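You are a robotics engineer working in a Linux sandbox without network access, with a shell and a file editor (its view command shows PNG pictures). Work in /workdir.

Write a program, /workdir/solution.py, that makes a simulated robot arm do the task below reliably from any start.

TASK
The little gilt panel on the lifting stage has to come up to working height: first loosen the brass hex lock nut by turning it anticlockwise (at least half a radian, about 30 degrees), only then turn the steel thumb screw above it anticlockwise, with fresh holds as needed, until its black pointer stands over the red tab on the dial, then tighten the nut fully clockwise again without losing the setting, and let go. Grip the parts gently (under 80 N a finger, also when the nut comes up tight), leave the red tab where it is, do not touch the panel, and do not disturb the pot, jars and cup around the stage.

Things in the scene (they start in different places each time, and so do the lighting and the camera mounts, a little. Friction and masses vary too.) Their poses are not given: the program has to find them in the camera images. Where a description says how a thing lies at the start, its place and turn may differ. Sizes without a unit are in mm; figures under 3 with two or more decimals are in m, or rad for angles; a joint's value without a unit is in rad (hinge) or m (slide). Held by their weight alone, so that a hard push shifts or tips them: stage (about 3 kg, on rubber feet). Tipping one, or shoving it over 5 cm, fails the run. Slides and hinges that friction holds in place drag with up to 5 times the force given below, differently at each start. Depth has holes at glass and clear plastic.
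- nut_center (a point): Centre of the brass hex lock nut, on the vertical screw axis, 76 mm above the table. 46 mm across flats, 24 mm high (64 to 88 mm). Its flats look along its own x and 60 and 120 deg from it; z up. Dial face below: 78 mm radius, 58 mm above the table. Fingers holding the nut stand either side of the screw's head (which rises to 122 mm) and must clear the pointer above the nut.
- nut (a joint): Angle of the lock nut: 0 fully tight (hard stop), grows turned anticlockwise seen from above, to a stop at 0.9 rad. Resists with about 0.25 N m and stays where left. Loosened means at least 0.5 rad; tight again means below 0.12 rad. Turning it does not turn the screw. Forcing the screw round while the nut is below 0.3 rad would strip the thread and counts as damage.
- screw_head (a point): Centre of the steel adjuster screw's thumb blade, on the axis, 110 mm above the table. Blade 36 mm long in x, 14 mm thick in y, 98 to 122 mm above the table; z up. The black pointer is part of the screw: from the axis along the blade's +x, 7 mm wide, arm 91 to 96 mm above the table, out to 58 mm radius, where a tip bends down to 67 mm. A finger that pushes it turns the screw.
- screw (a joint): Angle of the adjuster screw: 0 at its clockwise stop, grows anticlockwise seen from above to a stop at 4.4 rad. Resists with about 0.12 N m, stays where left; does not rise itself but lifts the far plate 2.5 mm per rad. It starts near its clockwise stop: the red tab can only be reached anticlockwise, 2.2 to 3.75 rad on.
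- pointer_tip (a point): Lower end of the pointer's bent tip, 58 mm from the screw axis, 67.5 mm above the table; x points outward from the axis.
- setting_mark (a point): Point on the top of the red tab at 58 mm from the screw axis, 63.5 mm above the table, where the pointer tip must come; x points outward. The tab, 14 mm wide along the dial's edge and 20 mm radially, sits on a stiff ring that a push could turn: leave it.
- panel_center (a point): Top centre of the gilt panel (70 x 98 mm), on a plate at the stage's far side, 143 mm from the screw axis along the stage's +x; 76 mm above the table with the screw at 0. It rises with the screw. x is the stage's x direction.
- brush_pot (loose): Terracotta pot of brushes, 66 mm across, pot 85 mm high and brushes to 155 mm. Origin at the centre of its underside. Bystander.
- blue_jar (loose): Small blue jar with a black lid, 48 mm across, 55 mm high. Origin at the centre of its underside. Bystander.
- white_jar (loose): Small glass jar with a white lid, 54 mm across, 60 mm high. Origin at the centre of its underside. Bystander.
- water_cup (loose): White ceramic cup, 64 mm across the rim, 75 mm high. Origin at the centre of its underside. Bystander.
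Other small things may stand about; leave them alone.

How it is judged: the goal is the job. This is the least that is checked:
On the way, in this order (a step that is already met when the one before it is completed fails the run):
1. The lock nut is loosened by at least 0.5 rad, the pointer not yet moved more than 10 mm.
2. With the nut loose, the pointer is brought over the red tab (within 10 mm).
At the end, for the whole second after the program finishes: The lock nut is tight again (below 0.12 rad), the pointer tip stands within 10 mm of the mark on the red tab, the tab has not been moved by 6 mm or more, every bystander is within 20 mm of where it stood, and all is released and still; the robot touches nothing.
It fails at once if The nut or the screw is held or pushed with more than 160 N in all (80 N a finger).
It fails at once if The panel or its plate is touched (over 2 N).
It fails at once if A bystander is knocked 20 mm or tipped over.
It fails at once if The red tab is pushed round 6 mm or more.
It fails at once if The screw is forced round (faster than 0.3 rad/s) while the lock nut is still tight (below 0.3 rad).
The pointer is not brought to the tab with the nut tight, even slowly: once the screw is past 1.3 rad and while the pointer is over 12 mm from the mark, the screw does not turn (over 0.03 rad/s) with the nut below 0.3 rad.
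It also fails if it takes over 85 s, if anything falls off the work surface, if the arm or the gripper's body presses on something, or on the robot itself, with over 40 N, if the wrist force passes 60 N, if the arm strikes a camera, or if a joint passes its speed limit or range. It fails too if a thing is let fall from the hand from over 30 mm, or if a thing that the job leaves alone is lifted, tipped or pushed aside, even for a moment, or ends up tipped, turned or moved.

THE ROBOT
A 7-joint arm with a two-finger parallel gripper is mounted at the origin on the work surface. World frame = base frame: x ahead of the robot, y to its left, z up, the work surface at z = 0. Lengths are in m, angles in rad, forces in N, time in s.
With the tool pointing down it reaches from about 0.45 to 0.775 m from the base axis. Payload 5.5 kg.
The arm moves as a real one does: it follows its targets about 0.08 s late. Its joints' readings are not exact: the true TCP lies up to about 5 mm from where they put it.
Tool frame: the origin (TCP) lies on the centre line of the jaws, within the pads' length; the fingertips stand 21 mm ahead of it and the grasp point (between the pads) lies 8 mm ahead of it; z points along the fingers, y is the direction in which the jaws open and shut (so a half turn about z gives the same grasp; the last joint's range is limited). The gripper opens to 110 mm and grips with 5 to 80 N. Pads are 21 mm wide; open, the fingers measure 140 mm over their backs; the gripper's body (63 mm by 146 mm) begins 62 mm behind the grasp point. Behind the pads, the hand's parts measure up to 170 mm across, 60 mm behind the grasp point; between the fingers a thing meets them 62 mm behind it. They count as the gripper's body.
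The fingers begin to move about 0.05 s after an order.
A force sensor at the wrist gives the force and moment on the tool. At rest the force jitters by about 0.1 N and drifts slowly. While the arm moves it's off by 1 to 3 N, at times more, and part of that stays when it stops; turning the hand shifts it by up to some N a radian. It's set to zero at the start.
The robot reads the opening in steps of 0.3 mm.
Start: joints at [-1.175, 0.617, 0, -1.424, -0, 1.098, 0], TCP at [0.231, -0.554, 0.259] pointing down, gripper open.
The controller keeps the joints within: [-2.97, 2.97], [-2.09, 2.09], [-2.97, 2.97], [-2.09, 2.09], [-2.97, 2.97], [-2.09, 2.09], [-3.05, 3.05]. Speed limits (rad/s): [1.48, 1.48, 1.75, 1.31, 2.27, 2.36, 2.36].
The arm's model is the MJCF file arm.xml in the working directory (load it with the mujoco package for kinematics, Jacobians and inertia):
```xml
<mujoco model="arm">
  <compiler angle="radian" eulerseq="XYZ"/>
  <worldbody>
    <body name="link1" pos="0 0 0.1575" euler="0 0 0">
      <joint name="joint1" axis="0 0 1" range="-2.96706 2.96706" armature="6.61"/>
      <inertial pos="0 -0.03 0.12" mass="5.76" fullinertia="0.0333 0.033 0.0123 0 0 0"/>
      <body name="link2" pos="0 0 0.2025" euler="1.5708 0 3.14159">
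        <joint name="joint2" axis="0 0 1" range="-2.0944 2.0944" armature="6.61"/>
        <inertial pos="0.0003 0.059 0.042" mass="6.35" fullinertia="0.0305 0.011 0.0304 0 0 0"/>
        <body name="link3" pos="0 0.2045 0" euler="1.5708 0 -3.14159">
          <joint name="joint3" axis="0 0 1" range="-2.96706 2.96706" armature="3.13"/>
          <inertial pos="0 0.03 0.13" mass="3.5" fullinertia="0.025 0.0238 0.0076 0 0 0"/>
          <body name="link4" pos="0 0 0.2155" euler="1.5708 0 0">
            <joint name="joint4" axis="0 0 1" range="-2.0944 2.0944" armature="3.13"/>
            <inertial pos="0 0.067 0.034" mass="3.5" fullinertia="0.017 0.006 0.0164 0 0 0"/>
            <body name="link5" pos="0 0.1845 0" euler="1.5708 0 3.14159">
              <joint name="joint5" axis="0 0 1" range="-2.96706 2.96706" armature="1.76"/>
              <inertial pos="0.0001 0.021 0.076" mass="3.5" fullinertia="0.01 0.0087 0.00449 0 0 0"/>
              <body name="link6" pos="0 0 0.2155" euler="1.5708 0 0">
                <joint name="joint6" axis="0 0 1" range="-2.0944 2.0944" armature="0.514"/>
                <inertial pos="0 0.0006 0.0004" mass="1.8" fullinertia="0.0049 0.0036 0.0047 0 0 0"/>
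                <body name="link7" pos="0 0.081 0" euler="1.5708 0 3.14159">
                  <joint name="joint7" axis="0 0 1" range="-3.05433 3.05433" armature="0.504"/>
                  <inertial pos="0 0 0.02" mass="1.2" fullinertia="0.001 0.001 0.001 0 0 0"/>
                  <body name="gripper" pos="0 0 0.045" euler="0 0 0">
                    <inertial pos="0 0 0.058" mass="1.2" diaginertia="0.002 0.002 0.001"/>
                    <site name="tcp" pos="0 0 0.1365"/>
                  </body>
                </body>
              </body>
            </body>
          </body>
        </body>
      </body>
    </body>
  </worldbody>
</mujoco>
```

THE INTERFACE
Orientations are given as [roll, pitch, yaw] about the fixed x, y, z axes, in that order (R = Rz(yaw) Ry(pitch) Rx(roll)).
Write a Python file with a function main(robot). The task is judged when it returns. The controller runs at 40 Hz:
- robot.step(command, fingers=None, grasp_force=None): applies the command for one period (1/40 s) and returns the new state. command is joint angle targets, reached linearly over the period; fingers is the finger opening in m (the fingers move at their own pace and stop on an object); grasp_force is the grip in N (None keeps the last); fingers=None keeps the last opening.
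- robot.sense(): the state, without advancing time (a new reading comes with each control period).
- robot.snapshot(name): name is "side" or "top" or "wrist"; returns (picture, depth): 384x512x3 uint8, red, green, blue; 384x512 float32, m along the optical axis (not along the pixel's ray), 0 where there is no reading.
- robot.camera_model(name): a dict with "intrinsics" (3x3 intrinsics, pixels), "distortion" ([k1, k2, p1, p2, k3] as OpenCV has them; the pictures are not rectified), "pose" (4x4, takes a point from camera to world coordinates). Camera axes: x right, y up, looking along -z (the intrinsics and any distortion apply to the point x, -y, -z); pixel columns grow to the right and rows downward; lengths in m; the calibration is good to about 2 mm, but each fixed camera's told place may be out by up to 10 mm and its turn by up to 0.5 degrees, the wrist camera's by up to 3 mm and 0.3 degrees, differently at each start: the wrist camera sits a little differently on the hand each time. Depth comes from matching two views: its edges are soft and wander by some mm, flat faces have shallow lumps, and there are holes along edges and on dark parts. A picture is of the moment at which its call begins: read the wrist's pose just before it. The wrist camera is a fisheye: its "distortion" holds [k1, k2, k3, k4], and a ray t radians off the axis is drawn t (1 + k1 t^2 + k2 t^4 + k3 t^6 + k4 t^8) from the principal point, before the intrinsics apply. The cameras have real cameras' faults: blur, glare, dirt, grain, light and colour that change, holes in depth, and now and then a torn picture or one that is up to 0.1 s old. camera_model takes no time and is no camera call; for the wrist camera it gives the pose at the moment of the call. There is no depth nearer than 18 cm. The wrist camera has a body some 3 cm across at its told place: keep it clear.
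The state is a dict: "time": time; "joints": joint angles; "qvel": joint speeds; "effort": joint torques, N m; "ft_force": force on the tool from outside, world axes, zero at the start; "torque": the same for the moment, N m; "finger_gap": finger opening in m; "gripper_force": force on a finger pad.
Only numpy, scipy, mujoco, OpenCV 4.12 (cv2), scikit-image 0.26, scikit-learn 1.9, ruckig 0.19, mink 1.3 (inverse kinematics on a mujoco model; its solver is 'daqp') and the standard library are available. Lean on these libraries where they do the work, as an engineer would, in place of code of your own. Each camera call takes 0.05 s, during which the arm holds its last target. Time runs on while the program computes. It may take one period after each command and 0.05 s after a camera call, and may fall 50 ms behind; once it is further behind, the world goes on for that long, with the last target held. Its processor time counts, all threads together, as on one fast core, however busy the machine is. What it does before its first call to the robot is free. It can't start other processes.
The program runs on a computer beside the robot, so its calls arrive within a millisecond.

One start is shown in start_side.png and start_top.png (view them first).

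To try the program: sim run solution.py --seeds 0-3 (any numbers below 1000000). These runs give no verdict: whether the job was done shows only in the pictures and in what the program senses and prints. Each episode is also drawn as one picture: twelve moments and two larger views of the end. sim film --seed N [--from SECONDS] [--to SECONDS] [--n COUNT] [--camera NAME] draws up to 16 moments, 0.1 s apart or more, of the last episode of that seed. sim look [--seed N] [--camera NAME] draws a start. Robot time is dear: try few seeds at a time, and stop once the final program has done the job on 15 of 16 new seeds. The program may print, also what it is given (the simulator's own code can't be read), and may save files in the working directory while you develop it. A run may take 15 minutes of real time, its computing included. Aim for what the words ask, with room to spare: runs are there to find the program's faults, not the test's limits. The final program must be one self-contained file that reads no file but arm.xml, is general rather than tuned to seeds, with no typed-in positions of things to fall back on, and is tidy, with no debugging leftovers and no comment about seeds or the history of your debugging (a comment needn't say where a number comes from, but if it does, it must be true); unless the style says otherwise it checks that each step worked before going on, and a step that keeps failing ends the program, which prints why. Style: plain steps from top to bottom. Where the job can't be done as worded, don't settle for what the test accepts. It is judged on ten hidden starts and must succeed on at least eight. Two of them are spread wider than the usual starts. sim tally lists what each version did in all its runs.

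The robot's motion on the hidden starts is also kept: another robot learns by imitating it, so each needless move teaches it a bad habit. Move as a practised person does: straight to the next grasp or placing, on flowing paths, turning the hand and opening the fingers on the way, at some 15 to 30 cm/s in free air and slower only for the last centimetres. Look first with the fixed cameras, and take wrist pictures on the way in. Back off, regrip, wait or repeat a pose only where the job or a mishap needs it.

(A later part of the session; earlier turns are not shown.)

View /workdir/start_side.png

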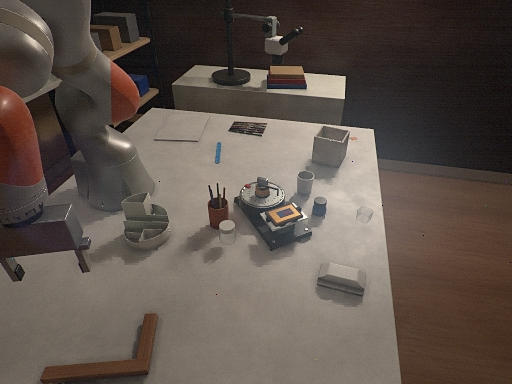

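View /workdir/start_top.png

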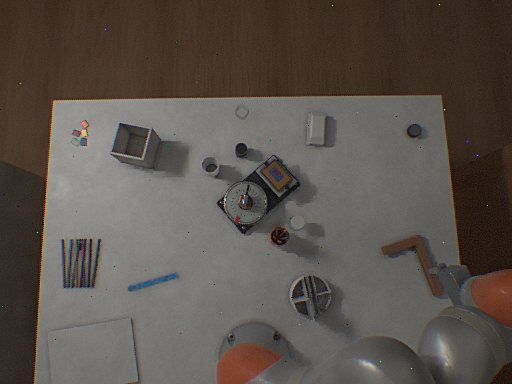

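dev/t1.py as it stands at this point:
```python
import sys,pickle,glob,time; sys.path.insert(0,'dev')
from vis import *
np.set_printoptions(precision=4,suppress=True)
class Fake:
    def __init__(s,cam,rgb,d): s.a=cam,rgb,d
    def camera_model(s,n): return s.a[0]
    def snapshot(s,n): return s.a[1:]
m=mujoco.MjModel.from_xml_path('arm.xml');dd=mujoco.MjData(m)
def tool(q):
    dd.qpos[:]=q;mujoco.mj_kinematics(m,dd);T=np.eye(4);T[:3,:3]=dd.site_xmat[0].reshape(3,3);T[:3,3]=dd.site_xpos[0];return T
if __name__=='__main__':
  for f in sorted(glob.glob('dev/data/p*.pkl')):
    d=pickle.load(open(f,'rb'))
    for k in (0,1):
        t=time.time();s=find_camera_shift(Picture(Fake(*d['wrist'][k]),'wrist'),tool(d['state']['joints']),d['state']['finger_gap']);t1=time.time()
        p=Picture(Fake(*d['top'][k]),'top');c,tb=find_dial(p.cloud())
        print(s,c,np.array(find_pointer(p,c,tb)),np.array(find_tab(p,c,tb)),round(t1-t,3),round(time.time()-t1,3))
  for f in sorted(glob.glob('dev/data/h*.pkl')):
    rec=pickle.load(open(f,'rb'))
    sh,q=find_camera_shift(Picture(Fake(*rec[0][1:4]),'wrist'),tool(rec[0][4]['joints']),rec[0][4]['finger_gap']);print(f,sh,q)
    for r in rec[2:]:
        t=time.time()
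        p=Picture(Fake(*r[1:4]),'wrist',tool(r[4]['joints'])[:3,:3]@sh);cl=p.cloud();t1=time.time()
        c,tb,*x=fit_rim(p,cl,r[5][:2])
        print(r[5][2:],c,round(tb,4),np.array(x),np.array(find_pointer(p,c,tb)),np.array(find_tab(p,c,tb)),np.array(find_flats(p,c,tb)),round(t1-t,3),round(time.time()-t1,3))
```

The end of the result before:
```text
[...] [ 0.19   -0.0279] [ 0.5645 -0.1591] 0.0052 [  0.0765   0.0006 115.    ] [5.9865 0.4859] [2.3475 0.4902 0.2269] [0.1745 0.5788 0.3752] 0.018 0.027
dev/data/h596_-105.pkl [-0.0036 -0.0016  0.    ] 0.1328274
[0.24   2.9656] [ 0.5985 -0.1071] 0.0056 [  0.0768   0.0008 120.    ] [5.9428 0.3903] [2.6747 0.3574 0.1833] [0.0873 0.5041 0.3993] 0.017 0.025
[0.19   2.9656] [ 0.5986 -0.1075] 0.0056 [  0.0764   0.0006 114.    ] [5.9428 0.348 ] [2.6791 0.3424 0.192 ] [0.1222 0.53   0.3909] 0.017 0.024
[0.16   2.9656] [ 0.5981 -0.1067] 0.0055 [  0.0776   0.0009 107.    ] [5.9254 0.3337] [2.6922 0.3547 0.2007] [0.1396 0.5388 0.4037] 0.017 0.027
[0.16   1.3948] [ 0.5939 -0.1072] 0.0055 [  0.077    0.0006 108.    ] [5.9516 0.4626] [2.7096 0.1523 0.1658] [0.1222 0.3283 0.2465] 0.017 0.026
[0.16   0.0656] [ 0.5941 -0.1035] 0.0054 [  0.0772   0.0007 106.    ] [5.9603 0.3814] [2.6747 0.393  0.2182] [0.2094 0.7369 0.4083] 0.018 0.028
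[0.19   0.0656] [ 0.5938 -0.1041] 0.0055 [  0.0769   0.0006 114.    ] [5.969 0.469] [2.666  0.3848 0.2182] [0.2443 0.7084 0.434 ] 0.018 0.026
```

```bash
cd /workdir; cat > dev/t2.py <<'E'
import sys; sys.path.insert(0,'dev')
from t1 import *
def pix(p,points):
    local=(points.reshape(-1,1,3)-p.origin)@p.axes
    return p.lens.projectPoints(local,np.zeros(3),np.zeros(3),p.intrinsics,p.distortion)[0][:,0]
def fit(p,T,gap,verbose=False):
    s0,_=find_camera_shift(p,T,gap)
    edge,out=[],[];w=PAD_WIDTH/2
    for side in(-1,1):
        y=side*gap/2;back=side*(gap/2+.015)
        for a,b,o in [((-w,y,.021),(-w,back,.021),(-1,0,0)),((-w,y,.021),(w,y,.021),(0,-side,0)),((w,y,.021),(w,y,-.005),(0,-side,0)),((-w,back,.021),(-w,back,-.01),(0,side,0))]:
            edge+=list(np.linspace(a,b,10)[2:-2]);out+=[o]*6
    edge=np.array(edge);out=np.array(out,float)
    steps=np.arange(-.004,.0041,.0002)
    W=lambda P:P@T[:3,:3].T+T[:3,3]
    prof=p.read(p.grey,W(edge[:,None]-s0+out[:,None]*steps[:,None]))
    g=np.clip(ndimage.gaussian_filter1d(prof,3,axis=1,order=1,mode='nearest'),0,None)
    wgt=np.clip(g-g.max(1,keepdims=True)/2,0,None)+1e-9
    off=(wgt*steps).sum(1)/wgt.sum(1)
    if verbose: print((off.reshape(8,6).mean(1)*1e3).round(2),(off.reshape(8,6).std(1)*1e3).round(1))
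    seen=pix(p,W(edge-s0+out*off[:,None]))
    tang=np.gradient(pix(p,W(edge)).reshape(8,6,2),axis=1).reshape(-1,2)
    n=tang[:,::-1]*[1,-1];n/=np.linalg.norm(n,axis=1,keepdims=True)
    n*=np.sign(((pix(p,W(edge+out*.001))-pix(p,W(edge)))*n).sum(1))[:,None]
    f=optimize.least_squares(lambda x:((pix(p,W(edge-x[:3]*1e-3))-seen)*n).sum(1)-x[3],np.r_[s0*1e3,0],loss='soft_l1',f_scale=.3)
    if verbose: print('   ',f.x.round(2),f.fun.reshape(8,6).mean(1).round(2))
    return f.x[:3]*1e-3
if __name__=='__main__':
  for f in sorted(glob.glob('dev/data/p*.pkl')):
    d=pickle.load(open(f,'rb'))
    fit(Picture(Fake(*d['wrist'][0]),'wrist'),tool(d['state']['joints']),.110,True)
  for f in sorted(glob.glob('dev/data/h*.pkl')):
    rec=pickle.load(open(f,'rb'))
    sh=fit(Picture(Fake(*rec[0][1:4]),'wrist'),tool(rec[0][4]['joints']),.110);print(f,sh)
    A=[];B=[]
    for r in rec[2:]:
        R=tool(r[4]['joints'])[:3,:3]
        p=Picture(Fake(*r[1:4]),'wrist',R@sh);cl=p.cloud()
        c,tb,*x=fit_rim(p,cl,r[5][:2]); A.append(np.c_[np.eye(2),R[:2,:2]]);B.append(c)
        print(r[5][2:],c,round(tb,4))
    print('resid tool err',np.linalg.lstsq(np.vstack(A),np.hstack(B))[0])
E
python dev/t2.py
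```

```text
[ 0.23 -0.18 -0.23  0.97 -0.22 -0.15  0.62  0.37] [0.1 0.1 0.2 0.1 0.1 0.  0.1 0.2]
    [-1.34 -2.44  1.37 -0.43] [-0.29 -0.21  0.19 -0.06  0.22  0.13 -0.07  0.13]
[ 0.63  0.96  0.39 -0.53  0.02  0.29  0.35 -0.6 ] [0.1 0.1 0.2 0.1 0.2 0.1 0.  0.1]
    [ 0.29 -0.28 -1.4  -0.08] [-0.5  -0.31  0.21 -0.09  0.21  0.28 -0.1   0.22]
[ 0.54  0.56  0.45 -0.05  0.69  0.37  0.16  0.59] [0.1 0.1 0.1 0.  0.2 0.1 0.1 0.1]
    [ 2.    0.19 -0.71 -0.29] [ 0.03  0.09  0.    0.09 -0.15  0.04 -0.08 -0.04]
[-0.05  0.04  0.18  0.18  0.41  0.1   0.19  1.74] [0.1 0.1 0.  0.1 0.4 0.1 0.  0.3]
    [-2.19 -0.03  0.57 -0.34] [ 0.32  0.15  0.06  0.28 -0.2  -0.19 -0.05 -0.84]
[ 0.04 -3.44 -3.59  3.43 -1.15  0.55 -0.08 -1.81] [0.6 0.1 0.  0.1 0.7 0.1 0.1 0. ]
    [-2.12  0.35  2.02  0.85] [-0.34 -0.19 -0.11 -0.78  1.   -0.02  0.32  0.33]
[ 0.38 -0.69 -0.71  1.44 -0.09 -0.68  0.01  1.01] [0.2 0.1 0.1 0.1 0.1 0.1 0.1 0.4]
    [ 0.11 -0.36  2.3  -0.27] [-0.35 -0.16  0.14 -0.02  0.19  0.13 -0.09  0.12]
dev/data/h468_105.pkl [-0.0013 -0.0024  0.0013]
[0.24   3.3643] [0.4818 0.0891] 0.0021
[0.19   3.3643] [0.4824 0.0896] 0.0023
[0.16   3.3643] [0.4824 0.0889] 0.0023
[0.16   1.7935] [0.4824 0.0895] 0.0022
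[0.16   0.4643] [0.4824 0.0895] 0.0021
[0.19   0.4643] [0.4828 0.0894] 0.0021
resid tool err [ 0.4824  0.0893  0.0002 -0.    ]
dev/data/h572_-157.pkl [-0.0022 -0.      0.0006]
[0.24   2.8721] [ 0.5667 -0.1604] 0.005
[0.19   2.8721] [ 0.5666 -0.1606] 0.0047
[0.16   2.8721] [ 0.5669 -0.1608] 0.0046
[0.16   1.3013] [ 0.5649 -0.1606] 0.0045
[ 0.16   -0.0279] [ 0.565  -0.1593] 0.0044
[ 0.19   -0.0279] [ 0.565  -0.1592] 0.0046
resid tool err [ 0.5659 -0.1598 -0.001  -0.0006]
dev/data/h596_-105.pkl [-0.0021  0.0003  0.002 ]
[0.24   2.9656] [ 0.5974 -0.1051] 0.0037
[0.19   2.9656] [ 0.5973 -0.1054] 0.0036
[0.16   2.9656] [ 0.5973 -0.1053] 0.0036
[0.16   1.3948] [ 0.5961 -0.1061] 0.0035
[0.16   0.0656] [ 0.5957 -0.1053] 0.0034
[0.19   0.0656] [ 0.5955 -0.1059] 0.0035
resid tool err [ 0.5964 -0.1053 -0.0009  0.0002]
```

```bash
cd /workdir; cat > dev/t3.py <<'E'
import sys; sys.path.insert(0,'dev')
from t2 import *
def hexfit(p,layer,c,tb,zt,usewall):
    headings = np.radians(np.arange(0, 60, 1.0))
    normals = headings[:, None, None] + np.radians(np.arange(0, 360, 60))[:, None]
    along = np.linspace(-0.011, 0.011, 7)
    fc = (polar((0, 0), 1, normals, 0)[..., :2] @ (p.origin[:2] - c)) > NUT_WIDTH / 2
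    z = tb + np.where(fc&usewall, NUT_BOTTOM, zt)
    prof=np.array([p.read(layer,polar(c, np.hypot(o, along), normals + np.arctan2(along, o), z)) for o in NUT_WIDTH/2+np.arange(-.003,.0031,.0005)])
    d=np.nan_to_num(prof[:-4]-prof[4:]).mean(-1)
    s=d.max(0).sum(1); s2=d[3:6].mean(0).sum(1)
    h=lambda s:np.angle((s*np.exp(6j*headings)).sum())/6%(np.pi/3)
    return h(s),h(s2)
ims=[]
for f in sorted(glob.glob('dev/data/h*.pkl')):
    rec=pickle.load(open(f,'rb'))
    sh=fit(Picture(Fake(*rec[0][1:4]),'wrist'),tool(rec[0][4]['joints']),.110);print(f,sh);row=[];row2=[]
    for r in rec[2:]:
        R=tool(r[4]['joints'])[:3,:3]
        p=Picture(Fake(*r[1:4]),'wrist',R@sh);cl=p.cloud()
        c,tb,*x=fit_rim(p,cl,r[5][:2])
        z=cl[...,2]-tb; lay=np.clip((z-.07)/.016,0,1); lay[z>.091]=np.nan
        print(r[5][2:],np.array([find_flats(p,c,tb)[0]]),np.array(hexfit(p,p.brassiness,c,tb,.086,True)),np.array(hexfit(p,lay,c,tb,.088,False)),np.array([find_pointer(p,c,tb)[0],find_tab(p,c,tb)[0]]))
        g=np.mgrid[-125:125,-125:125]*.0003
        P=np.stack([c[0]-g[0],c[1]-g[1],g[0]*0+.088+tb],-1)
        row.append(cv2.applyColorMap(np.clip(np.nan_to_num(p.read(z,P)-.05)/.05*255,0,255).astype(np.uint8),cv2.COLORMAP_TURBO))
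        row2.append(np.dstack([p.read(r[2][...,k],P) for k in (2,1,0)]))
    ims+=[np.hstack(row),np.hstack(row2)]
cv2.imwrite('/tmp/m.png',np.vstack(ims))
E
python dev/t3.py
```

View /tmp/m.png

```text
dev/data/h468_105.pkl [-0.0013 -0.0024  0.0013]
[0.24   3.3643] [0.8901] [0.8554 0.8771] [0.8286 0.821 ] [1.5795 4.6775]
[0.19   3.3643] [0.8901] [0.826  0.7997] [0.8579 0.8803] [1.5882 4.6731]
[0.16   3.3643] [0.8378] [0.8271 0.8461] [0.8107 0.7921] [1.597  4.6775]
[0.16   1.7935] [0.8203] [0.8003 0.826 ] [0.8164 0.7898] [1.6144 4.6644]
[0.16   0.4643] [0.8029] [0.8129 0.7977] [0.8311 0.7913] [1.6319 4.66  ]
[0.19   0.4643] [0.7854] [0.8292 0.7829] [0.8225 0.771 ] [1.6406 4.66  ]
dev/data/h572_-157.pkl [-0.0022 -0.      0.0006]
[0.24   2.8721] [0.1047] [0.1229 0.0953] [0.1589 0.0963] [5.9865 2.3518]
[0.19   2.8721] [0.1047] [0.1058 0.1316] [0.1647 0.1454] [5.9865 2.3431]
[0.16   2.8721] [0.1222] [0.1173 0.1745] [0.1321 0.1096] [5.9865 2.3431]
[0.16   1.3013] [0.1396] [0.1343 0.0901] [0.1388 0.1586] [5.9778 2.4129]
[ 0.16   -0.0279] [0.1571] [0.1494 0.1461] [0.1248 0.1355] [5.9952 2.3475]
[ 0.19   -0.0279] [0.1745] [0.1695 0.1505] [0.1534 0.1724] [5.9952 2.3431]
dev/data/h596_-105.pkl [-0.0021  0.0003  0.002 ]
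[0.24   2.9656] [0.0873] [0.1419 0.1708] [0.2038 0.1725] [5.9428 2.6747]
[0.19   2.9656] [0.1222] [0.1796 0.1803] [0.1788 0.1227] [5.9428 2.6747]
[0.16   2.9656] [0.1571] [0.1891 0.1083] [0.1729 0.1574] [5.9428 2.6834]
[0.16   1.3948] [0.1222] [0.2223 0.1773] [0.1986 0.281 ] [5.9516 2.7096]
[0.16   0.0656] [0.2094] [0.2038 0.192 ] [0.1904 0.2031] [5.9603 2.6747]
[0.19   0.0656] [0.2443] [0.23   0.2007] [0.1817 0.1593] [5.969 2.666]
```

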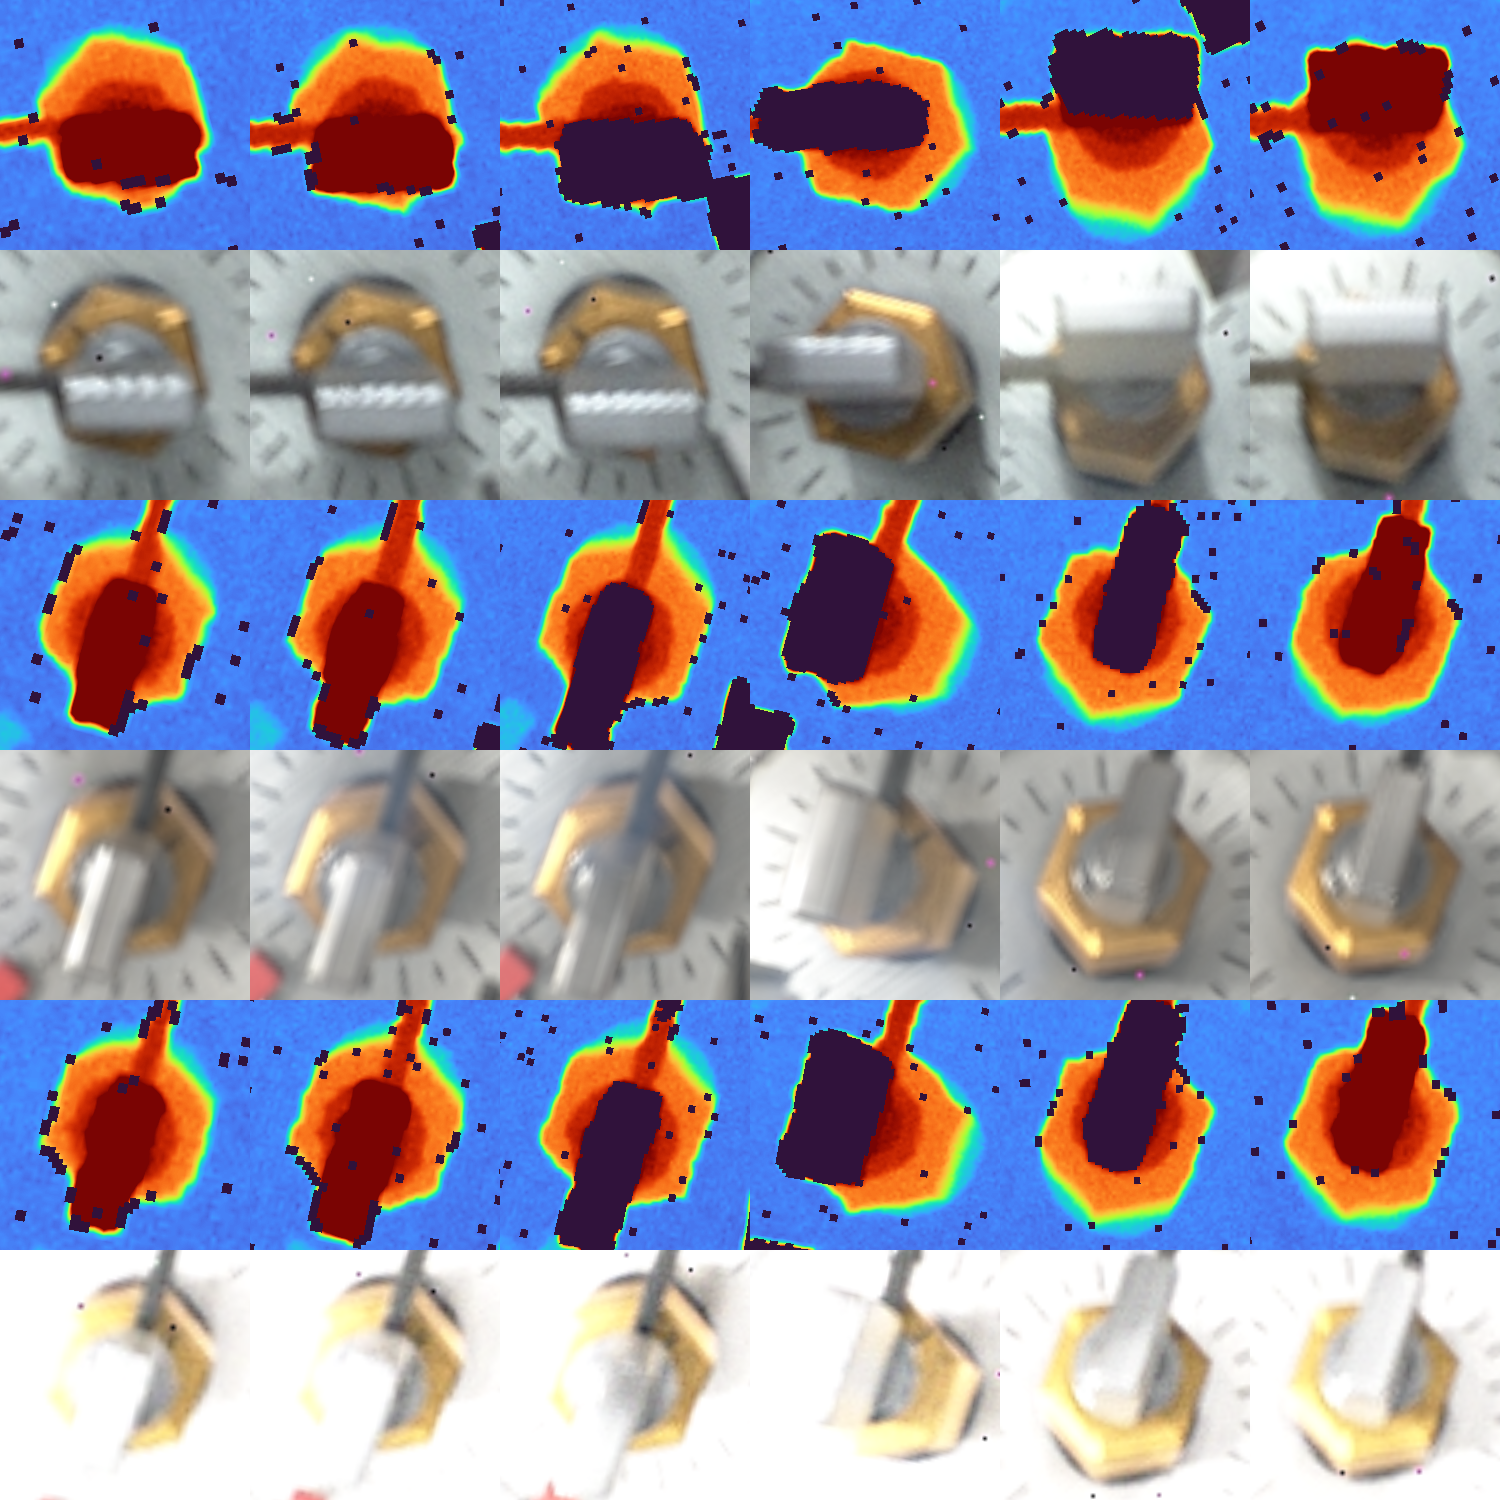

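```bash
cd /workdir; cat > solution.py <<'E'
"""Set the lifting stage: loosen the lock nut, turn the screw to the red tab, tighten the nut.

The hand points straight down throughout. Its pose is [x, y, z, yaw], where yaw is the
heading of the tool's x axis, counted on without wrapping as the last joint turns.
"""
from dataclasses import dataclass

import cv2
import mink
import mujoco
import numpy as np
import ruckig
from scipy import ndimage, optimize

DT = 1 / 40

# The stage; heights are above the table.
DIAL_Z, DIAL_RADIUS = 0.058, 0.078
NUT_BOTTOM, NUT_TOP, NUT_WIDTH = 0.064, 0.088, 0.046
POINTER_Z, POINTER_RADIUS = 0.094, 0.058
BLADE_WIDTH = 0.014
TAB_Z = 0.0635

# The hand.
TIP_AHEAD, PAD_WIDTH, FINGER_THICKNESS, FULL_GAP = 0.021, 0.021, 0.015, 0.110
WRIST_RANGE = 2.97                  # of the last joint, either way

# The plan.
LOOK_Z = 0.21                       # TCP height: clear of the brushes, the whole dial in view
NUT_HOLD_Z = 0.070 + TIP_AHEAD      # fingertips 6 mm above the nut's underside
BLADE_HOLD_Z = 0.105 + TIP_AHEAD    # fingertips 9 mm above the pointer
CLEAR_GAP = 0.066                   # fingers pass the nut's corners and the blade's ends
NUT_GRIP, BLADE_GRIP = 40.0, 35.0   # N
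LOOSEN = 0.65                       # rad
SEATING_TORQUE = 0.35               # N m, on top of the nut's drag
ON_MARK = 0.005                     # pointer tip to mark


class Failure(Exception):
    """A step did not work."""


def wrap(angle, period=2 * np.pi):
    return (angle + period / 2) % period - period / 2


def polar(centre, radius, angle, z):
    """World points around a vertical axis; radius, angle and z broadcast together."""
    return np.stack(np.broadcast_arrays(centre[0] + radius * np.cos(angle),
                                        centre[1] + radius * np.sin(angle), z), axis=-1)


def with_retries(step, tries=4):
    """Repeat a step that looks at pictures, since any one picture may be spoilt."""
    for _ in range(tries - 1):
        try:
            return step()
        except Failure as reason:
            print(f"looking again: {reason}")
    return step()


# ------------------------------------------------------------------ seeing

@dataclass
class Stage:
    """The screw's axis, the table's height as the hand sees it, and headings about the axis."""
    centre: np.ndarray
    table: float
    pointer: float
    tab: float
    flat: float

    def pose(self, height, yaw):
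        return np.r_[self.centre, self.table + height, yaw]

    def miss(self):
        return POINTER_RADIUS * abs(wrap(self.tab - self.pointer))


class Picture:
    """One snapshot, which can be read at world points."""

    def __init__(self, robot, name, shift=(0.0, 0.0, 0.0)):
        model = robot.camera_model(name)
        colour, self.depth = robot.snapshot(name)
        self.lens = cv2.fisheye if name == "wrist" else cv2
        self.intrinsics = np.asarray(model["intrinsics"], float)
        self.distortion = np.asarray(model["distortion"], float)
        self.axes = model["pose"][:3, :3] * [1, -1, -1]
        self.origin = model["pose"][:3, 3] + shift
        red, green, blue = cv2.split(cv2.medianBlur(colour, 3).astype(np.float32))
        self.grey = (red + green + blue) / 3
        self.redness = (red - np.maximum(green, blue)) / (red + 20)
        self.brassiness = (green - blue) / (green + 20)

    def pixels(self, points):
        local = (points.reshape(-1, 1, 3) - self.origin) @ self.axes
        return self.lens.projectPoints(local, np.zeros(3), np.zeros(3),
                                       self.intrinsics, self.distortion)[0][:, 0]

    def read(self, layer, points):
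        """Values of an image layer where the world points appear."""
        values = ndimage.map_coordinates(layer, self.pixels(points).T[::-1], order=1, mode="nearest")
        return values.reshape(points.shape[:-1])

    def cloud(self):
        """World point of every pixel, NaN where there is no depth."""
        rows, columns = np.nonzero(self.depth > 0)
        pixels = np.c_[columns, rows].astype(np.float32)[:, None]
        rays = self.lens.undistortPoints(pixels, self.intrinsics, self.distortion)[:, 0]
        local = np.c_[rays, np.ones(len(rays))] * self.depth[rows, columns, None]
        points = np.full(self.depth.shape + (3,), np.nan)
        points[rows, columns] = local @ self.axes.T + self.origin
        return points


def find_camera_shift(robot, tool):
    """Error of the wrist camera's told place, in tool axes, from the outline of the open fingers."""
    picture = Picture(robot, "wrist")
    edges, outward = [], []
    for side in (-1, 1):
        x, pad, back = PAD_WIDTH / 2, side * FULL_GAP / 2, side * (FULL_GAP / 2 + FINGER_THICKNESS)
        for start, end, normal in [((-x, pad, TIP_AHEAD), (-x, back, TIP_AHEAD), (-1, 0, 0)),
                                   ((-x, pad, TIP_AHEAD), (x, pad, TIP_AHEAD), (0, -side, 0)),
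                                   ((x, pad, TIP_AHEAD), (x, pad, 0), (0, -side, 0)),
                                   ((-x, back, TIP_AHEAD), (-x, back, -0.01), (0, side, 0))]:
            edges.append(np.linspace(start, end, 12)[3:-3])
            outward.append([normal] * 6)
    edges = np.array(edges) @ tool[:3, :3].T + tool[:3, 3]
    outward = np.array(outward) @ tool[:3, :3].T
    across = np.gradient(picture.pixels(edges).reshape(8, 6, 2), axis=1).reshape(-1, 2)[:, ::-1] * [1, -1]
    edges, outward = edges.reshape(-1, 3), outward.reshape(-1, 3)
    across *= np.sum(across * (picture.pixels(edges + 0.001 * outward) - picture.pixels(edges)),
                     axis=1, keepdims=True)
    across /= np.linalg.norm(across, axis=1, keepdims=True)

    # The outline is the outermost clear step from dark finger to light table.
    offsets = np.arange(0.007, -0.007, -0.0001)
    shift = np.zeros(3)
    for _ in range(2):
        profile = picture.read(picture.grey, (edges - shift)[:, None] + outward[:, None] * offsets[:, None])
        step = -ndimage.gaussian_filter1d(profile, 6, axis=1, order=1, mode="nearest")
        peak = (step == ndimage.maximum_filter1d(step, 15, axis=1)) & (step > 0.3 * step.max(1, keepdims=True))
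        seen = picture.pixels(edges - shift + outward * offsets[peak.argmax(axis=1), None])
        # Unknowns: the shift in mm, and the pixels by which glare eats into the outline.
        fit = optimize.least_squares(
            lambda p: np.sum((picture.pixels(edges - p[:3] / 1000) - seen) * across, axis=1) - p[3],
            np.zeros(4), loss="soft_l1", f_scale=0.3)
        shift = fit.x[:3] / 1000
    if np.median(abs(fit.fun)) > 0.7 or abs(shift).max() > 0.006:
        raise Failure("the fingers' outline is unclear in the wrist picture")
    return shift @ tool[:3, :3]


def find_dial(cloud):
    """Rough centre of the dial, a disc with a boss in its middle, and the table's height."""
    cell, corner, shape = 0.004, np.array([0.2, -0.7]), (175, 350)
    points = cloud[cloud[..., 2] > -0.03]
    cells = np.floor((points[:, :2] - corner) / cell).astype(int)
    inside = ((cells >= 0) & (cells < shape)).all(axis=1)
    table = np.median(points[inside, 2])
    cells, heights = cells[inside], points[inside, 2] - table
    radius = np.hypot(*np.mgrid[-25:26, -25:26]) * cell

    def share(low, high, inner, outer):
        filled = np.zeros(shape, np.float32)
        filled[tuple(cells[(heights > low) & (heights < high)].T)] = 1
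        ring = ((radius >= inner) & (radius < outer)).astype(np.float32)
        return cv2.filter2D(filled, -1, ring / ring.sum())

    face = DIAL_Z - 0.012, DIAL_Z + 0.012
    score = share(*face, 0.035, 0.076) - share(*face, 0.082, 0.098) + share(0.08, 0.135, 0, 0.02) / 2
    if score.max() < 0.8:
        raise Failure("the dial is not in view")
    return corner + cell * (np.array(np.unravel_index(score.argmax(), shape)) + 0.5), table


def fit_rim(picture, cloud, centre):
    """Exact centre of the dial, from the drop in depth at its rim, and the table's height."""
    distance = np.linalg.norm(cloud[..., :2] - centre, axis=-1)
    on_face = (distance > 0.04) & (distance < 0.06) & (abs(cloud[..., 2] - DIAL_Z) < 0.02)
    if on_face.sum() < 300:
        raise Failure("the dial's face gives no depth")
    face = np.median(cloud[on_face, 2])
    radii, angles = np.arange(0.045, 0.110, 0.0005), np.radians(np.arange(0, 360, 3))
    below = picture.read(cloud[..., 2], polar(centre, radii, angles[:, None], face)) < face - 0.008
    rim = polar(centre, radii[below.argmax(axis=1)], angles, face)[below.any(axis=1), :2]
    if len(rim) < 70:
        raise Failure("too little of the dial's rim is in view")
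    fit = optimize.least_squares(lambda p: np.linalg.norm(rim - p[:2], axis=1) - p[2],
                                 [*centre, DIAL_RADIUS], loss="cauchy", f_scale=0.001)
    if abs(fit.x[2] - DIAL_RADIUS) > 0.004 or np.median(abs(fit.fun)) > 0.002:
        raise Failure("the dial's rim is not the circle it should be")
    return fit.x[:2], face - DIAL_Z


def find_pointer(picture, centre, table):
    """Heading of the pointer: the spoke that is darker than the dial on both its sides."""
    angles, radii = np.radians(np.arange(0, 360, 0.5)), np.linspace(0.030, 0.054, 7)

    def brightness(aside):
        points = polar(centre, radii, angles[:, None] + aside / radii, table + POINTER_Z)
        return np.log(picture.read(picture.grey, points) + 10)

    spoke = (brightness(-0.0015) + brightness(0.0015)) / 2
    contrast = (np.minimum(brightness(-0.008), brightness(0.008)) - spoke).mean(axis=1)
    contrast = ndimage.gaussian_filter1d(contrast, 3, mode="wrap")
    if contrast.max() < 0.08:
        raise Failure("the pointer cannot be made out")
    return angles[contrast.argmax()]


def find_tab(picture, centre, table):
    """Heading of the red tab: midway between its two sides, as the pointer may hide its middle."""
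    angles, radii = np.radians(np.arange(0, 360, 0.5)), np.linspace(0.058, 0.070, 5)
    redness = picture.read(picture.redness, polar(centre, radii, angles[:, None], table + TAB_Z)).mean(axis=1)
    redness -= np.median(redness)
    if redness.max() < 0.12:
        raise Failure("the red tab cannot be made out")
    aside = wrap(angles - angles[redness.argmax()])
    red = aside[(abs(aside) < 0.3) & (redness > redness.max() / 2)]
    return angles[redness.argmax()] + (red.min() + red.max()) / 2


def find_flat(picture, cloud, centre, table):
    """Heading of one of the nut's flats, from its outline in depth and in colour."""
    headings = np.radians(np.arange(0, 60, 2))
    normals = headings[:, None, None] + np.radians(np.arange(0, 360, 60))[:, None]
    out = NUT_WIDTH / 2 + np.linspace(-0.003, 0.003, 13)[:, None, None, None]
    along = np.linspace(-0.011, 0.011, 7)

    def straightest(layer, z):
        points = polar(centre, np.hypot(out, along), normals + np.arctan2(along, out), table + z)
        profile = picture.read(layer, points)
        sharpness = np.nan_to_num(profile[:-4] - profile[4:]).mean(axis=-1).max(axis=0).sum(axis=1)
        return np.angle(np.sum(sharpness * np.exp(6j * headings))) / 6

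    height = cloud[..., 2] - table
    top = np.where(height > NUT_TOP + 0.003, np.nan, np.clip(height, NUT_TOP - 0.018, NUT_TOP - 0.002))
    by_depth = straightest(top, NUT_TOP)
    # In colour, a flat that faces the camera is outlined by its lower edge.
    faces_camera = polar((0, 0), 1, normals, 0)[..., :2] @ (picture.origin[:2] - centre) > NUT_WIDTH / 2
    by_colour = straightest(picture.brassiness, np.where(faces_camera, NUT_BOTTOM, NUT_TOP - 0.002))
    difference = wrap(by_colour - by_depth, np.pi / 3)
    if abs(difference) > 0.18:
        raise Failure("depth and colour disagree about the nut's flats")
    return by_depth + difference / 3


def look_from_above(robot):
    """Rough place of the screw's axis and heading of the pointer."""
    picture = Picture(robot, "top")
    centre, table = find_dial(picture.cloud())
    return centre, find_pointer(picture, centre, table)


def look_closely(arm, camera_shift):
    """Measure the stage with the hand at rest above it."""
    picture = Picture(arm.robot, "wrist", arm.tool()[:3, :3] @ camera_shift)
    cloud = picture.cloud()
    centre, table = fit_rim(picture, cloud, arm.pose[:2])
    return Stage(centre, table, find_pointer(picture, centre, table), find_tab(picture, centre, table),
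                 find_flat(picture, cloud, centre, table))


# ------------------------------------------------------------------ moving

def to_arm_axes(pose):
    """Bearing, reach, height and last joint of a hand pose."""
    bearing = np.arctan2(pose[1], pose[0])
    return np.array([bearing, np.hypot(pose[0], pose[1]), pose[2], bearing + np.pi - pose[3]])


def from_arm_axes(axes):
    return np.r_[polar((0, 0), axes[1], axes[0], axes[2]), axes[0] + np.pi - axes[3]]


def smooth_path(travel, speed, acceleration, end_speed=0.0):
    """Jerk-limited offsets from zero to travel, one row per control period."""
    size = len(travel)
    request, path = ruckig.InputParameter(size), ruckig.Trajectory(size)
    request.current_position, request.target_position = [0.0] * size, list(travel)
    request.target_velocity = list(end_speed * np.sign(travel))
    request.max_velocity, request.max_acceleration = list(speed), list(acceleration)
    request.max_jerk = [7 * limit for limit in acceleration]
    request.synchronization = ruckig.Synchronization.Phase
    ruckig.Ruckig(size).calculate(request, path)
    times = np.linspace(0, path.duration, int(path.duration / DT) + 2)[1:]
    return np.array([path.at_time(time)[0] for time in times])


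class Arm:
    """Moves the downward-pointing hand and feels what it holds."""

    def __init__(self, robot):
        self.configuration = mink.Configuration(mujoco.MjModel.from_xml_path("arm.xml"))
        self.reach = mink.FrameTask("tcp", "site", position_cost=1.0, orientation_cost=0.3)
        self.elbow_up = mink.PostureTask(self.configuration.model, cost=[0, 0, 1, 0, 0, 0, 0])
        self.elbow_up.set_target(np.zeros(7))
        self.robot = robot
        self.state = robot.sense()
        joints = self.state["joints"]
        self.configuration.update(joints)
        self.pose = np.r_[self.tool()[:3, 3], joints[0] + np.pi - joints[6]]
        self.free_readings = []
        self.turning_bias = self.fixed_bias = np.zeros(3)
        self.torque_bias = 0.0

    def tool(self):
        return self.configuration.get_transform_frame_to_world("tcp", "site").as_matrix()

    def step(self, pose, fingers=None, grip=None):
        turn = mink.SO3.from_rpy_radians(np.pi, 0, pose[3])
        self.reach.set_target(mink.SE3.from_rotation_and_translation(turn, pose[:3]))
        for _ in range(2):
            velocity = mink.solve_ik(self.configuration, [self.reach, self.elbow_up], DT, "daqp", 1e-8, limits=[])
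            self.configuration.integrate_inplace(velocity, DT)
        self.pose = np.array(pose)
        self.state = self.robot.step(self.configuration.q, fingers, grip)

    def settle(self, seconds):
        for _ in range(round(seconds / DT)):
            self.step(self.pose)

    def move(self, *goals, fingers=None):
        """Move the empty hand through the goals, each leg starting 0.3 s before the last one ends."""
        stops = np.array([to_arm_axes(pose) for pose in (self.pose, *goals)])
        reach = stops[:, 1].max()
        path = stops[:1]
        for travel in np.diff(stops, axis=0):
            leg = smooth_path(travel, [0.3 / reach, 0.15, 0.15, 2.0], [0.7 / reach, 0.5, 0.6, 6.0])
            overlap = min(round(0.3 / DT), len(path) - 1, len(leg))
            path = np.vstack([path, np.tile(path[-1], (len(leg) - overlap, 1))])
            path[-len(leg):] += leg
        pressed = self.state["ft_force"][2]
        for axes in path[1:]:
            self.step(from_arm_axes(axes), fingers)
            self.free_readings.append((self.hand_axes(), self.state["ft_force"]))
            if abs(self.state["ft_force"][2] - pressed) > 15:
                raise Failure("the hand ran into something")

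    def yaw(self):
        """The hand's heading by the joints' readings, which trail the commands."""
        joints = self.state["joints"]
        return joints[0] + np.pi - joints[6]

    def hand_axes(self):
        return mink.SO3.from_z_radians(self.yaw()).as_matrix()

    def tare(self):
        """The force reading's offset has a part that turns with the hand: fit it to the free moves."""
        axes, forces = (np.array(column) for column in zip(*self.free_readings))
        fit = np.vstack([(axes - axes.mean(axis=0)).reshape(-1, 3), 0.5 * np.eye(3)])
        self.turning_bias = np.linalg.lstsq(fit, np.r_[(forces - forces.mean(axis=0)).ravel(), 0, 0, 0])[0]
        self.fixed_bias = self.state["ft_force"] - self.hand_axes() @ self.turning_bias
        self.torque_bias = self.state["torque"][2]

    def force(self):
        return self.state["ft_force"] - self.hand_axes() @ self.turning_bias - self.fixed_bias

    def torque(self):
        """Moment on the hand, anticlockwise seen from above."""
        return self.state["torque"][2] - self.torque_bias

    def comply(self, yaw, fingers=None, grip=None):
        """One step to the given yaw, giving way to force so that the hand stays on the screw's axis."""
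        force = self.force()
        excess = force * max(0.0, 1 - 1.5 / max(np.linalg.norm(force), 1e-6))
        velocity = np.clip(0.0003 * excess, -0.008, 0.008)
        self.step(np.r_[self.pose[:3] + velocity * DT, yaw], fingers, grip)

    def grasp(self, width, grip):
        """Close on a part of the given width and check that the pads lie flat on it."""
        self.settle(0.075)
        self.tare()
        gaps = []
        for _ in range(round(2.0 / DT)):
            self.comply(self.pose[3], 0.0, grip)
            gaps.append(self.state["finger_gap"])
            if len(gaps) > 4 and gaps[-4] - gaps[-1] < 0.0004 and self.state["gripper_force"] > 0.6 * grip:
                break
        self.check_hold(width)

    def check_hold(self, width):
        gap = self.state["finger_gap"]
        if abs(gap - width) > 0.0025:
            raise Failure(f"the fingers stand {gap * 1000:.1f} mm apart on a part {width * 1000:.0f} mm wide")
        if np.linalg.norm(self.force()) > 35:
            raise Failure("the part pushes the hand aside")

    def turn(self, angle, width, speed, torque_limit, end_speed=0.0):
        """Turn the held part; returns its drag. Stops early if the moment passes the limit."""
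        start, torques = self.pose[3], []
        for offset in smooth_path([angle], [speed], [4.0], end_speed)[:, 0]:
            self.comply(start + offset)
            self.check_hold(width)
            torques.append(abs(self.torque()))
            if torques[-1] > torque_limit:
                break
        return np.median(torques[len(torques) // 2:])

    def release(self):
        for _ in range(round(1.5 / DT)):
            self.step(self.pose, CLEAR_GAP)
            if self.state["finger_gap"] > CLEAR_GAP - 0.012:
                return
        raise Failure("the fingers do not open")


# ------------------------------------------------------------------ the job

def nearest_hold(arm, centre, yaw, turns):
    """Of the same grasp's half turns, the nearest from which the wrist can make the turns, or None."""
    yaws = arm.pose[3] + wrap(yaw - arm.pose[3], np.pi) + np.pi * np.arange(-2, 3)
    fitting = [yaw for yaw in yaws
               if all(abs(to_arm_axes([*centre, 0, yaw + turn])[3]) < WRIST_RANGE for turn in (0, *turns))]
    return min(fitting, key=lambda yaw: abs(yaw - arm.pose[3]), default=None)


def nut_hold(arm, stage, turn):
    """Yaw on the pair of flats that keeps the fingers furthest from the pointer during the turn."""
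    ideal = stage.pointer - turn / 2
    return nearest_hold(arm, stage.centre, ideal + wrap(stage.flat + np.pi / 2 - ideal, np.pi / 3), [1.3 * turn])


def hover(arm, centre, pointer):
    """Go above the stage, turned for the nut and with room in the wrist for whichever flats are best."""
    yaw = nearest_hold(arm, centre, pointer - LOOSEN / 2, [-np.pi / 6, np.pi / 6 + 1.3 * LOOSEN])
    arm.move(np.r_[centre, LOOK_Z, yaw])
    arm.settle(0.2)


def loosen_nut(arm, stage):
    yaw = nut_hold(arm, stage, LOOSEN)
    arm.move(stage.pose(0.16, yaw), stage.pose(NUT_HOLD_Z, yaw), fingers=CLEAR_GAP)
    arm.grasp(NUT_WIDTH, NUT_GRIP)
    drag = arm.turn(LOOSEN, NUT_WIDTH, speed=1.0, torque_limit=2.0)
    arm.settle(0.1)
    turned = arm.yaw() - yaw
    stage.centre, stage.flat = arm.pose[:2], arm.yaw() + np.pi / 2
    arm.release()
    if turned < LOOSEN - 0.08:
        raise Failure(f"the nut stuck after {turned:.2f} rad")
    print(f"nut loosened by {turned:.2f} rad against {drag:.2f} N m")
    return drag


def set_pointer(arm, stage):
    # The way to the tab is anticlockwise, unless the pointer has only just passed it.
    remaining = wrap(stage.tab - stage.pointer - 2.4) + 2.4
    holds = 1 if nearest_hold(arm, stage.centre, stage.pointer, [remaining]) is not None else 2
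    for _ in range(holds):
        turn = remaining / holds
        yaw = nearest_hold(arm, stage.centre, stage.pointer, [turn])
        arm.move(stage.pose(BLADE_HOLD_Z, arm.pose[3]), stage.pose(BLADE_HOLD_Z, yaw))
        arm.grasp(BLADE_WIDTH, BLADE_GRIP)
        drag = arm.turn(turn, BLADE_WIDTH, speed=1.6, torque_limit=1.3)
        arm.settle(0.1)
        turned = arm.yaw() - yaw
        stage.pointer += turned
        arm.release()
        if abs(turned - turn) > 0.06:
            raise Failure(f"the screw stuck after {turned:.2f} of {turn:.2f} rad")
        print(f"screw turned by {turned:.2f} rad against {drag:.2f} N m")


def tighten_nut(arm, stage, drag):
    yaw = nut_hold(arm, stage, -LOOSEN)
    arm.move(stage.pose(BLADE_HOLD_Z, yaw), stage.pose(NUT_HOLD_Z, yaw))
    arm.grasp(NUT_WIDTH, NUT_GRIP)
    seated, creep = drag + SEATING_TORQUE, 0.2
    arm.turn(0.08 - LOOSEN, NUT_WIDTH, speed=1.0, torque_limit=seated + 0.3, end_speed=creep)
    while arm.torque() < seated and yaw - arm.pose[3] < 1.3 * LOOSEN:
        arm.comply(arm.pose[3] - creep * DT)
    turned, torque = yaw - arm.yaw(), arm.torque()
    arm.release()
    if torque < seated or turned < LOOSEN - 0.1:
        raise Failure(f"the nut did not come up tight: {torque:.2f} N m after {turned:.2f} rad")
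    print(f"nut tight at {torque:.2f} N m after {turned:.2f} rad")


def withdraw(arm, stage):
    arm.move(stage.pose(LOOK_Z, arm.pose[3]), fingers=FULL_GAP)
    arm.settle(0.2)


def main(robot):
    arm = Arm(robot)
    try:
        centre, pointer = with_retries(lambda: look_from_above(robot))
        camera_shift = with_retries(lambda: find_camera_shift(robot, arm.tool()))
        hover(arm, centre, pointer)
        stage = with_retries(lambda: look_closely(arm, camera_shift))
        for _ in range(2):
            drag = loosen_nut(arm, stage)
            set_pointer(arm, stage)
            tighten_nut(arm, stage, drag)
            withdraw(arm, stage)
            stage = with_retries(lambda: look_closely(arm, camera_shift))
            print(f"pointer {stage.miss() * 1000:.1f} mm from the mark")
            if stage.miss() < ON_MARK:
                print("done")
                return
        raise Failure("the pointer keeps missing the mark")
    except Failure as reason:
        print(f"stopped: {reason}")
E
cat > dev/tail.py <<'E'


_main=main
def main(robot):
    import pickle
    log=[];pics=[];marks=[]
    class P:
        def step(s,q,f=None,g=None):
            st=robot.step(q,f,g); log.append((np.array(q),f,st)); return st
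        def sense(s): return robot.sense()
        def camera_model(s,n): s.cam=robot.camera_model(n); return s.cam
        def snapshot(s,n):
            st=robot.sense(); r=robot.snapshot(n); pics.append((n,s.cam,*r,st)); return r
    g=globals(); lc=g['look_closely']; cs=g['find_camera_shift']
    def lc2(*a):
        s=lc(*a); print(round(robot.sense()['time'],2),s); return s
    def cs2(*a):
        s=cs(*a); print('shift',(s*1e3).round(1)); return s
    g['look_closely']=lc2; g['find_camera_shift']=cs2
    try: _main(P())
    finally:
        name=f'/workdir/dev/data/r{int(pics[0][1]["pose"][0][3]*1e6)}.pkl'; print(name)
        pickle.dump((log,pics),open(name,'wb'))
E
cat > dev/t4.py <<'E'
import sys,pickle,glob,time; sys.path.insert(0,'dev'); sys.path.insert(0,'.')
from t1 import Fake,tool
from solution import *
for f in sorted(glob.glob('dev/data/p*.pkl')):
    d=pickle.load(open(f,'rb'))
    for k in (0,1):
        t=time.time();s=find_camera_shift(Fake(*d['wrist'][k]),tool(d['state']['joints']));t1=time.time()
        print((s*1e3).round(2),look_from_above(Fake(*d['top'][k])),round(t1-t,3))
E
python dev/t4.py
```

```text
[-1.23 -2.58  1.34] (array([0.47 , 0.102]), np.float64(1.562069680534925)) 0.027
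[-1.25 -2.58  1.32] (array([0.47 , 0.102]), np.float64(1.562069680534925)) 0.022
[ 0.28 -0.32 -1.51] (array([0.558, 0.018]), np.float64(0.13962634015954636)) 0.018
[ 0.27 -0.33 -1.55] (array([0.558, 0.018]), np.float64(0.13962634015954636)) 0.017
[ 2.11  0.08 -0.74] (array([0.542, 0.07 ]), np.float64(5.8643062867009474)) 0.022
[ 2.14  0.1  -0.72] (array([0.538, 0.066]), np.float64(5.98647933434055)) 0.021
[-2.11 -0.05  0.59] (array([ 0.574, -0.154]), np.float64(5.934119456780721)) 0.02
[-2.1  -0.04  0.58] (array([ 0.57 , -0.158]), np.float64(6.047565858160352)) 0.019
[-1.76  0.6   2.23] (array([ 0.598, -0.102]), np.float64(5.934119456780721)) 0.022
[-1.78  0.64  2.44] (array([ 0.598, -0.102]), np.float64(5.934119456780721)) 0.022
[ 0.18 -0.43  2.27] (array([ 0.454, -0.206]), np.float64(0.34033920413889424)) 0.018
[ 0.17 -0.43  2.28] (array([ 0.458, -0.206]), np.float64(0.3752457891787809)) 0.018
```

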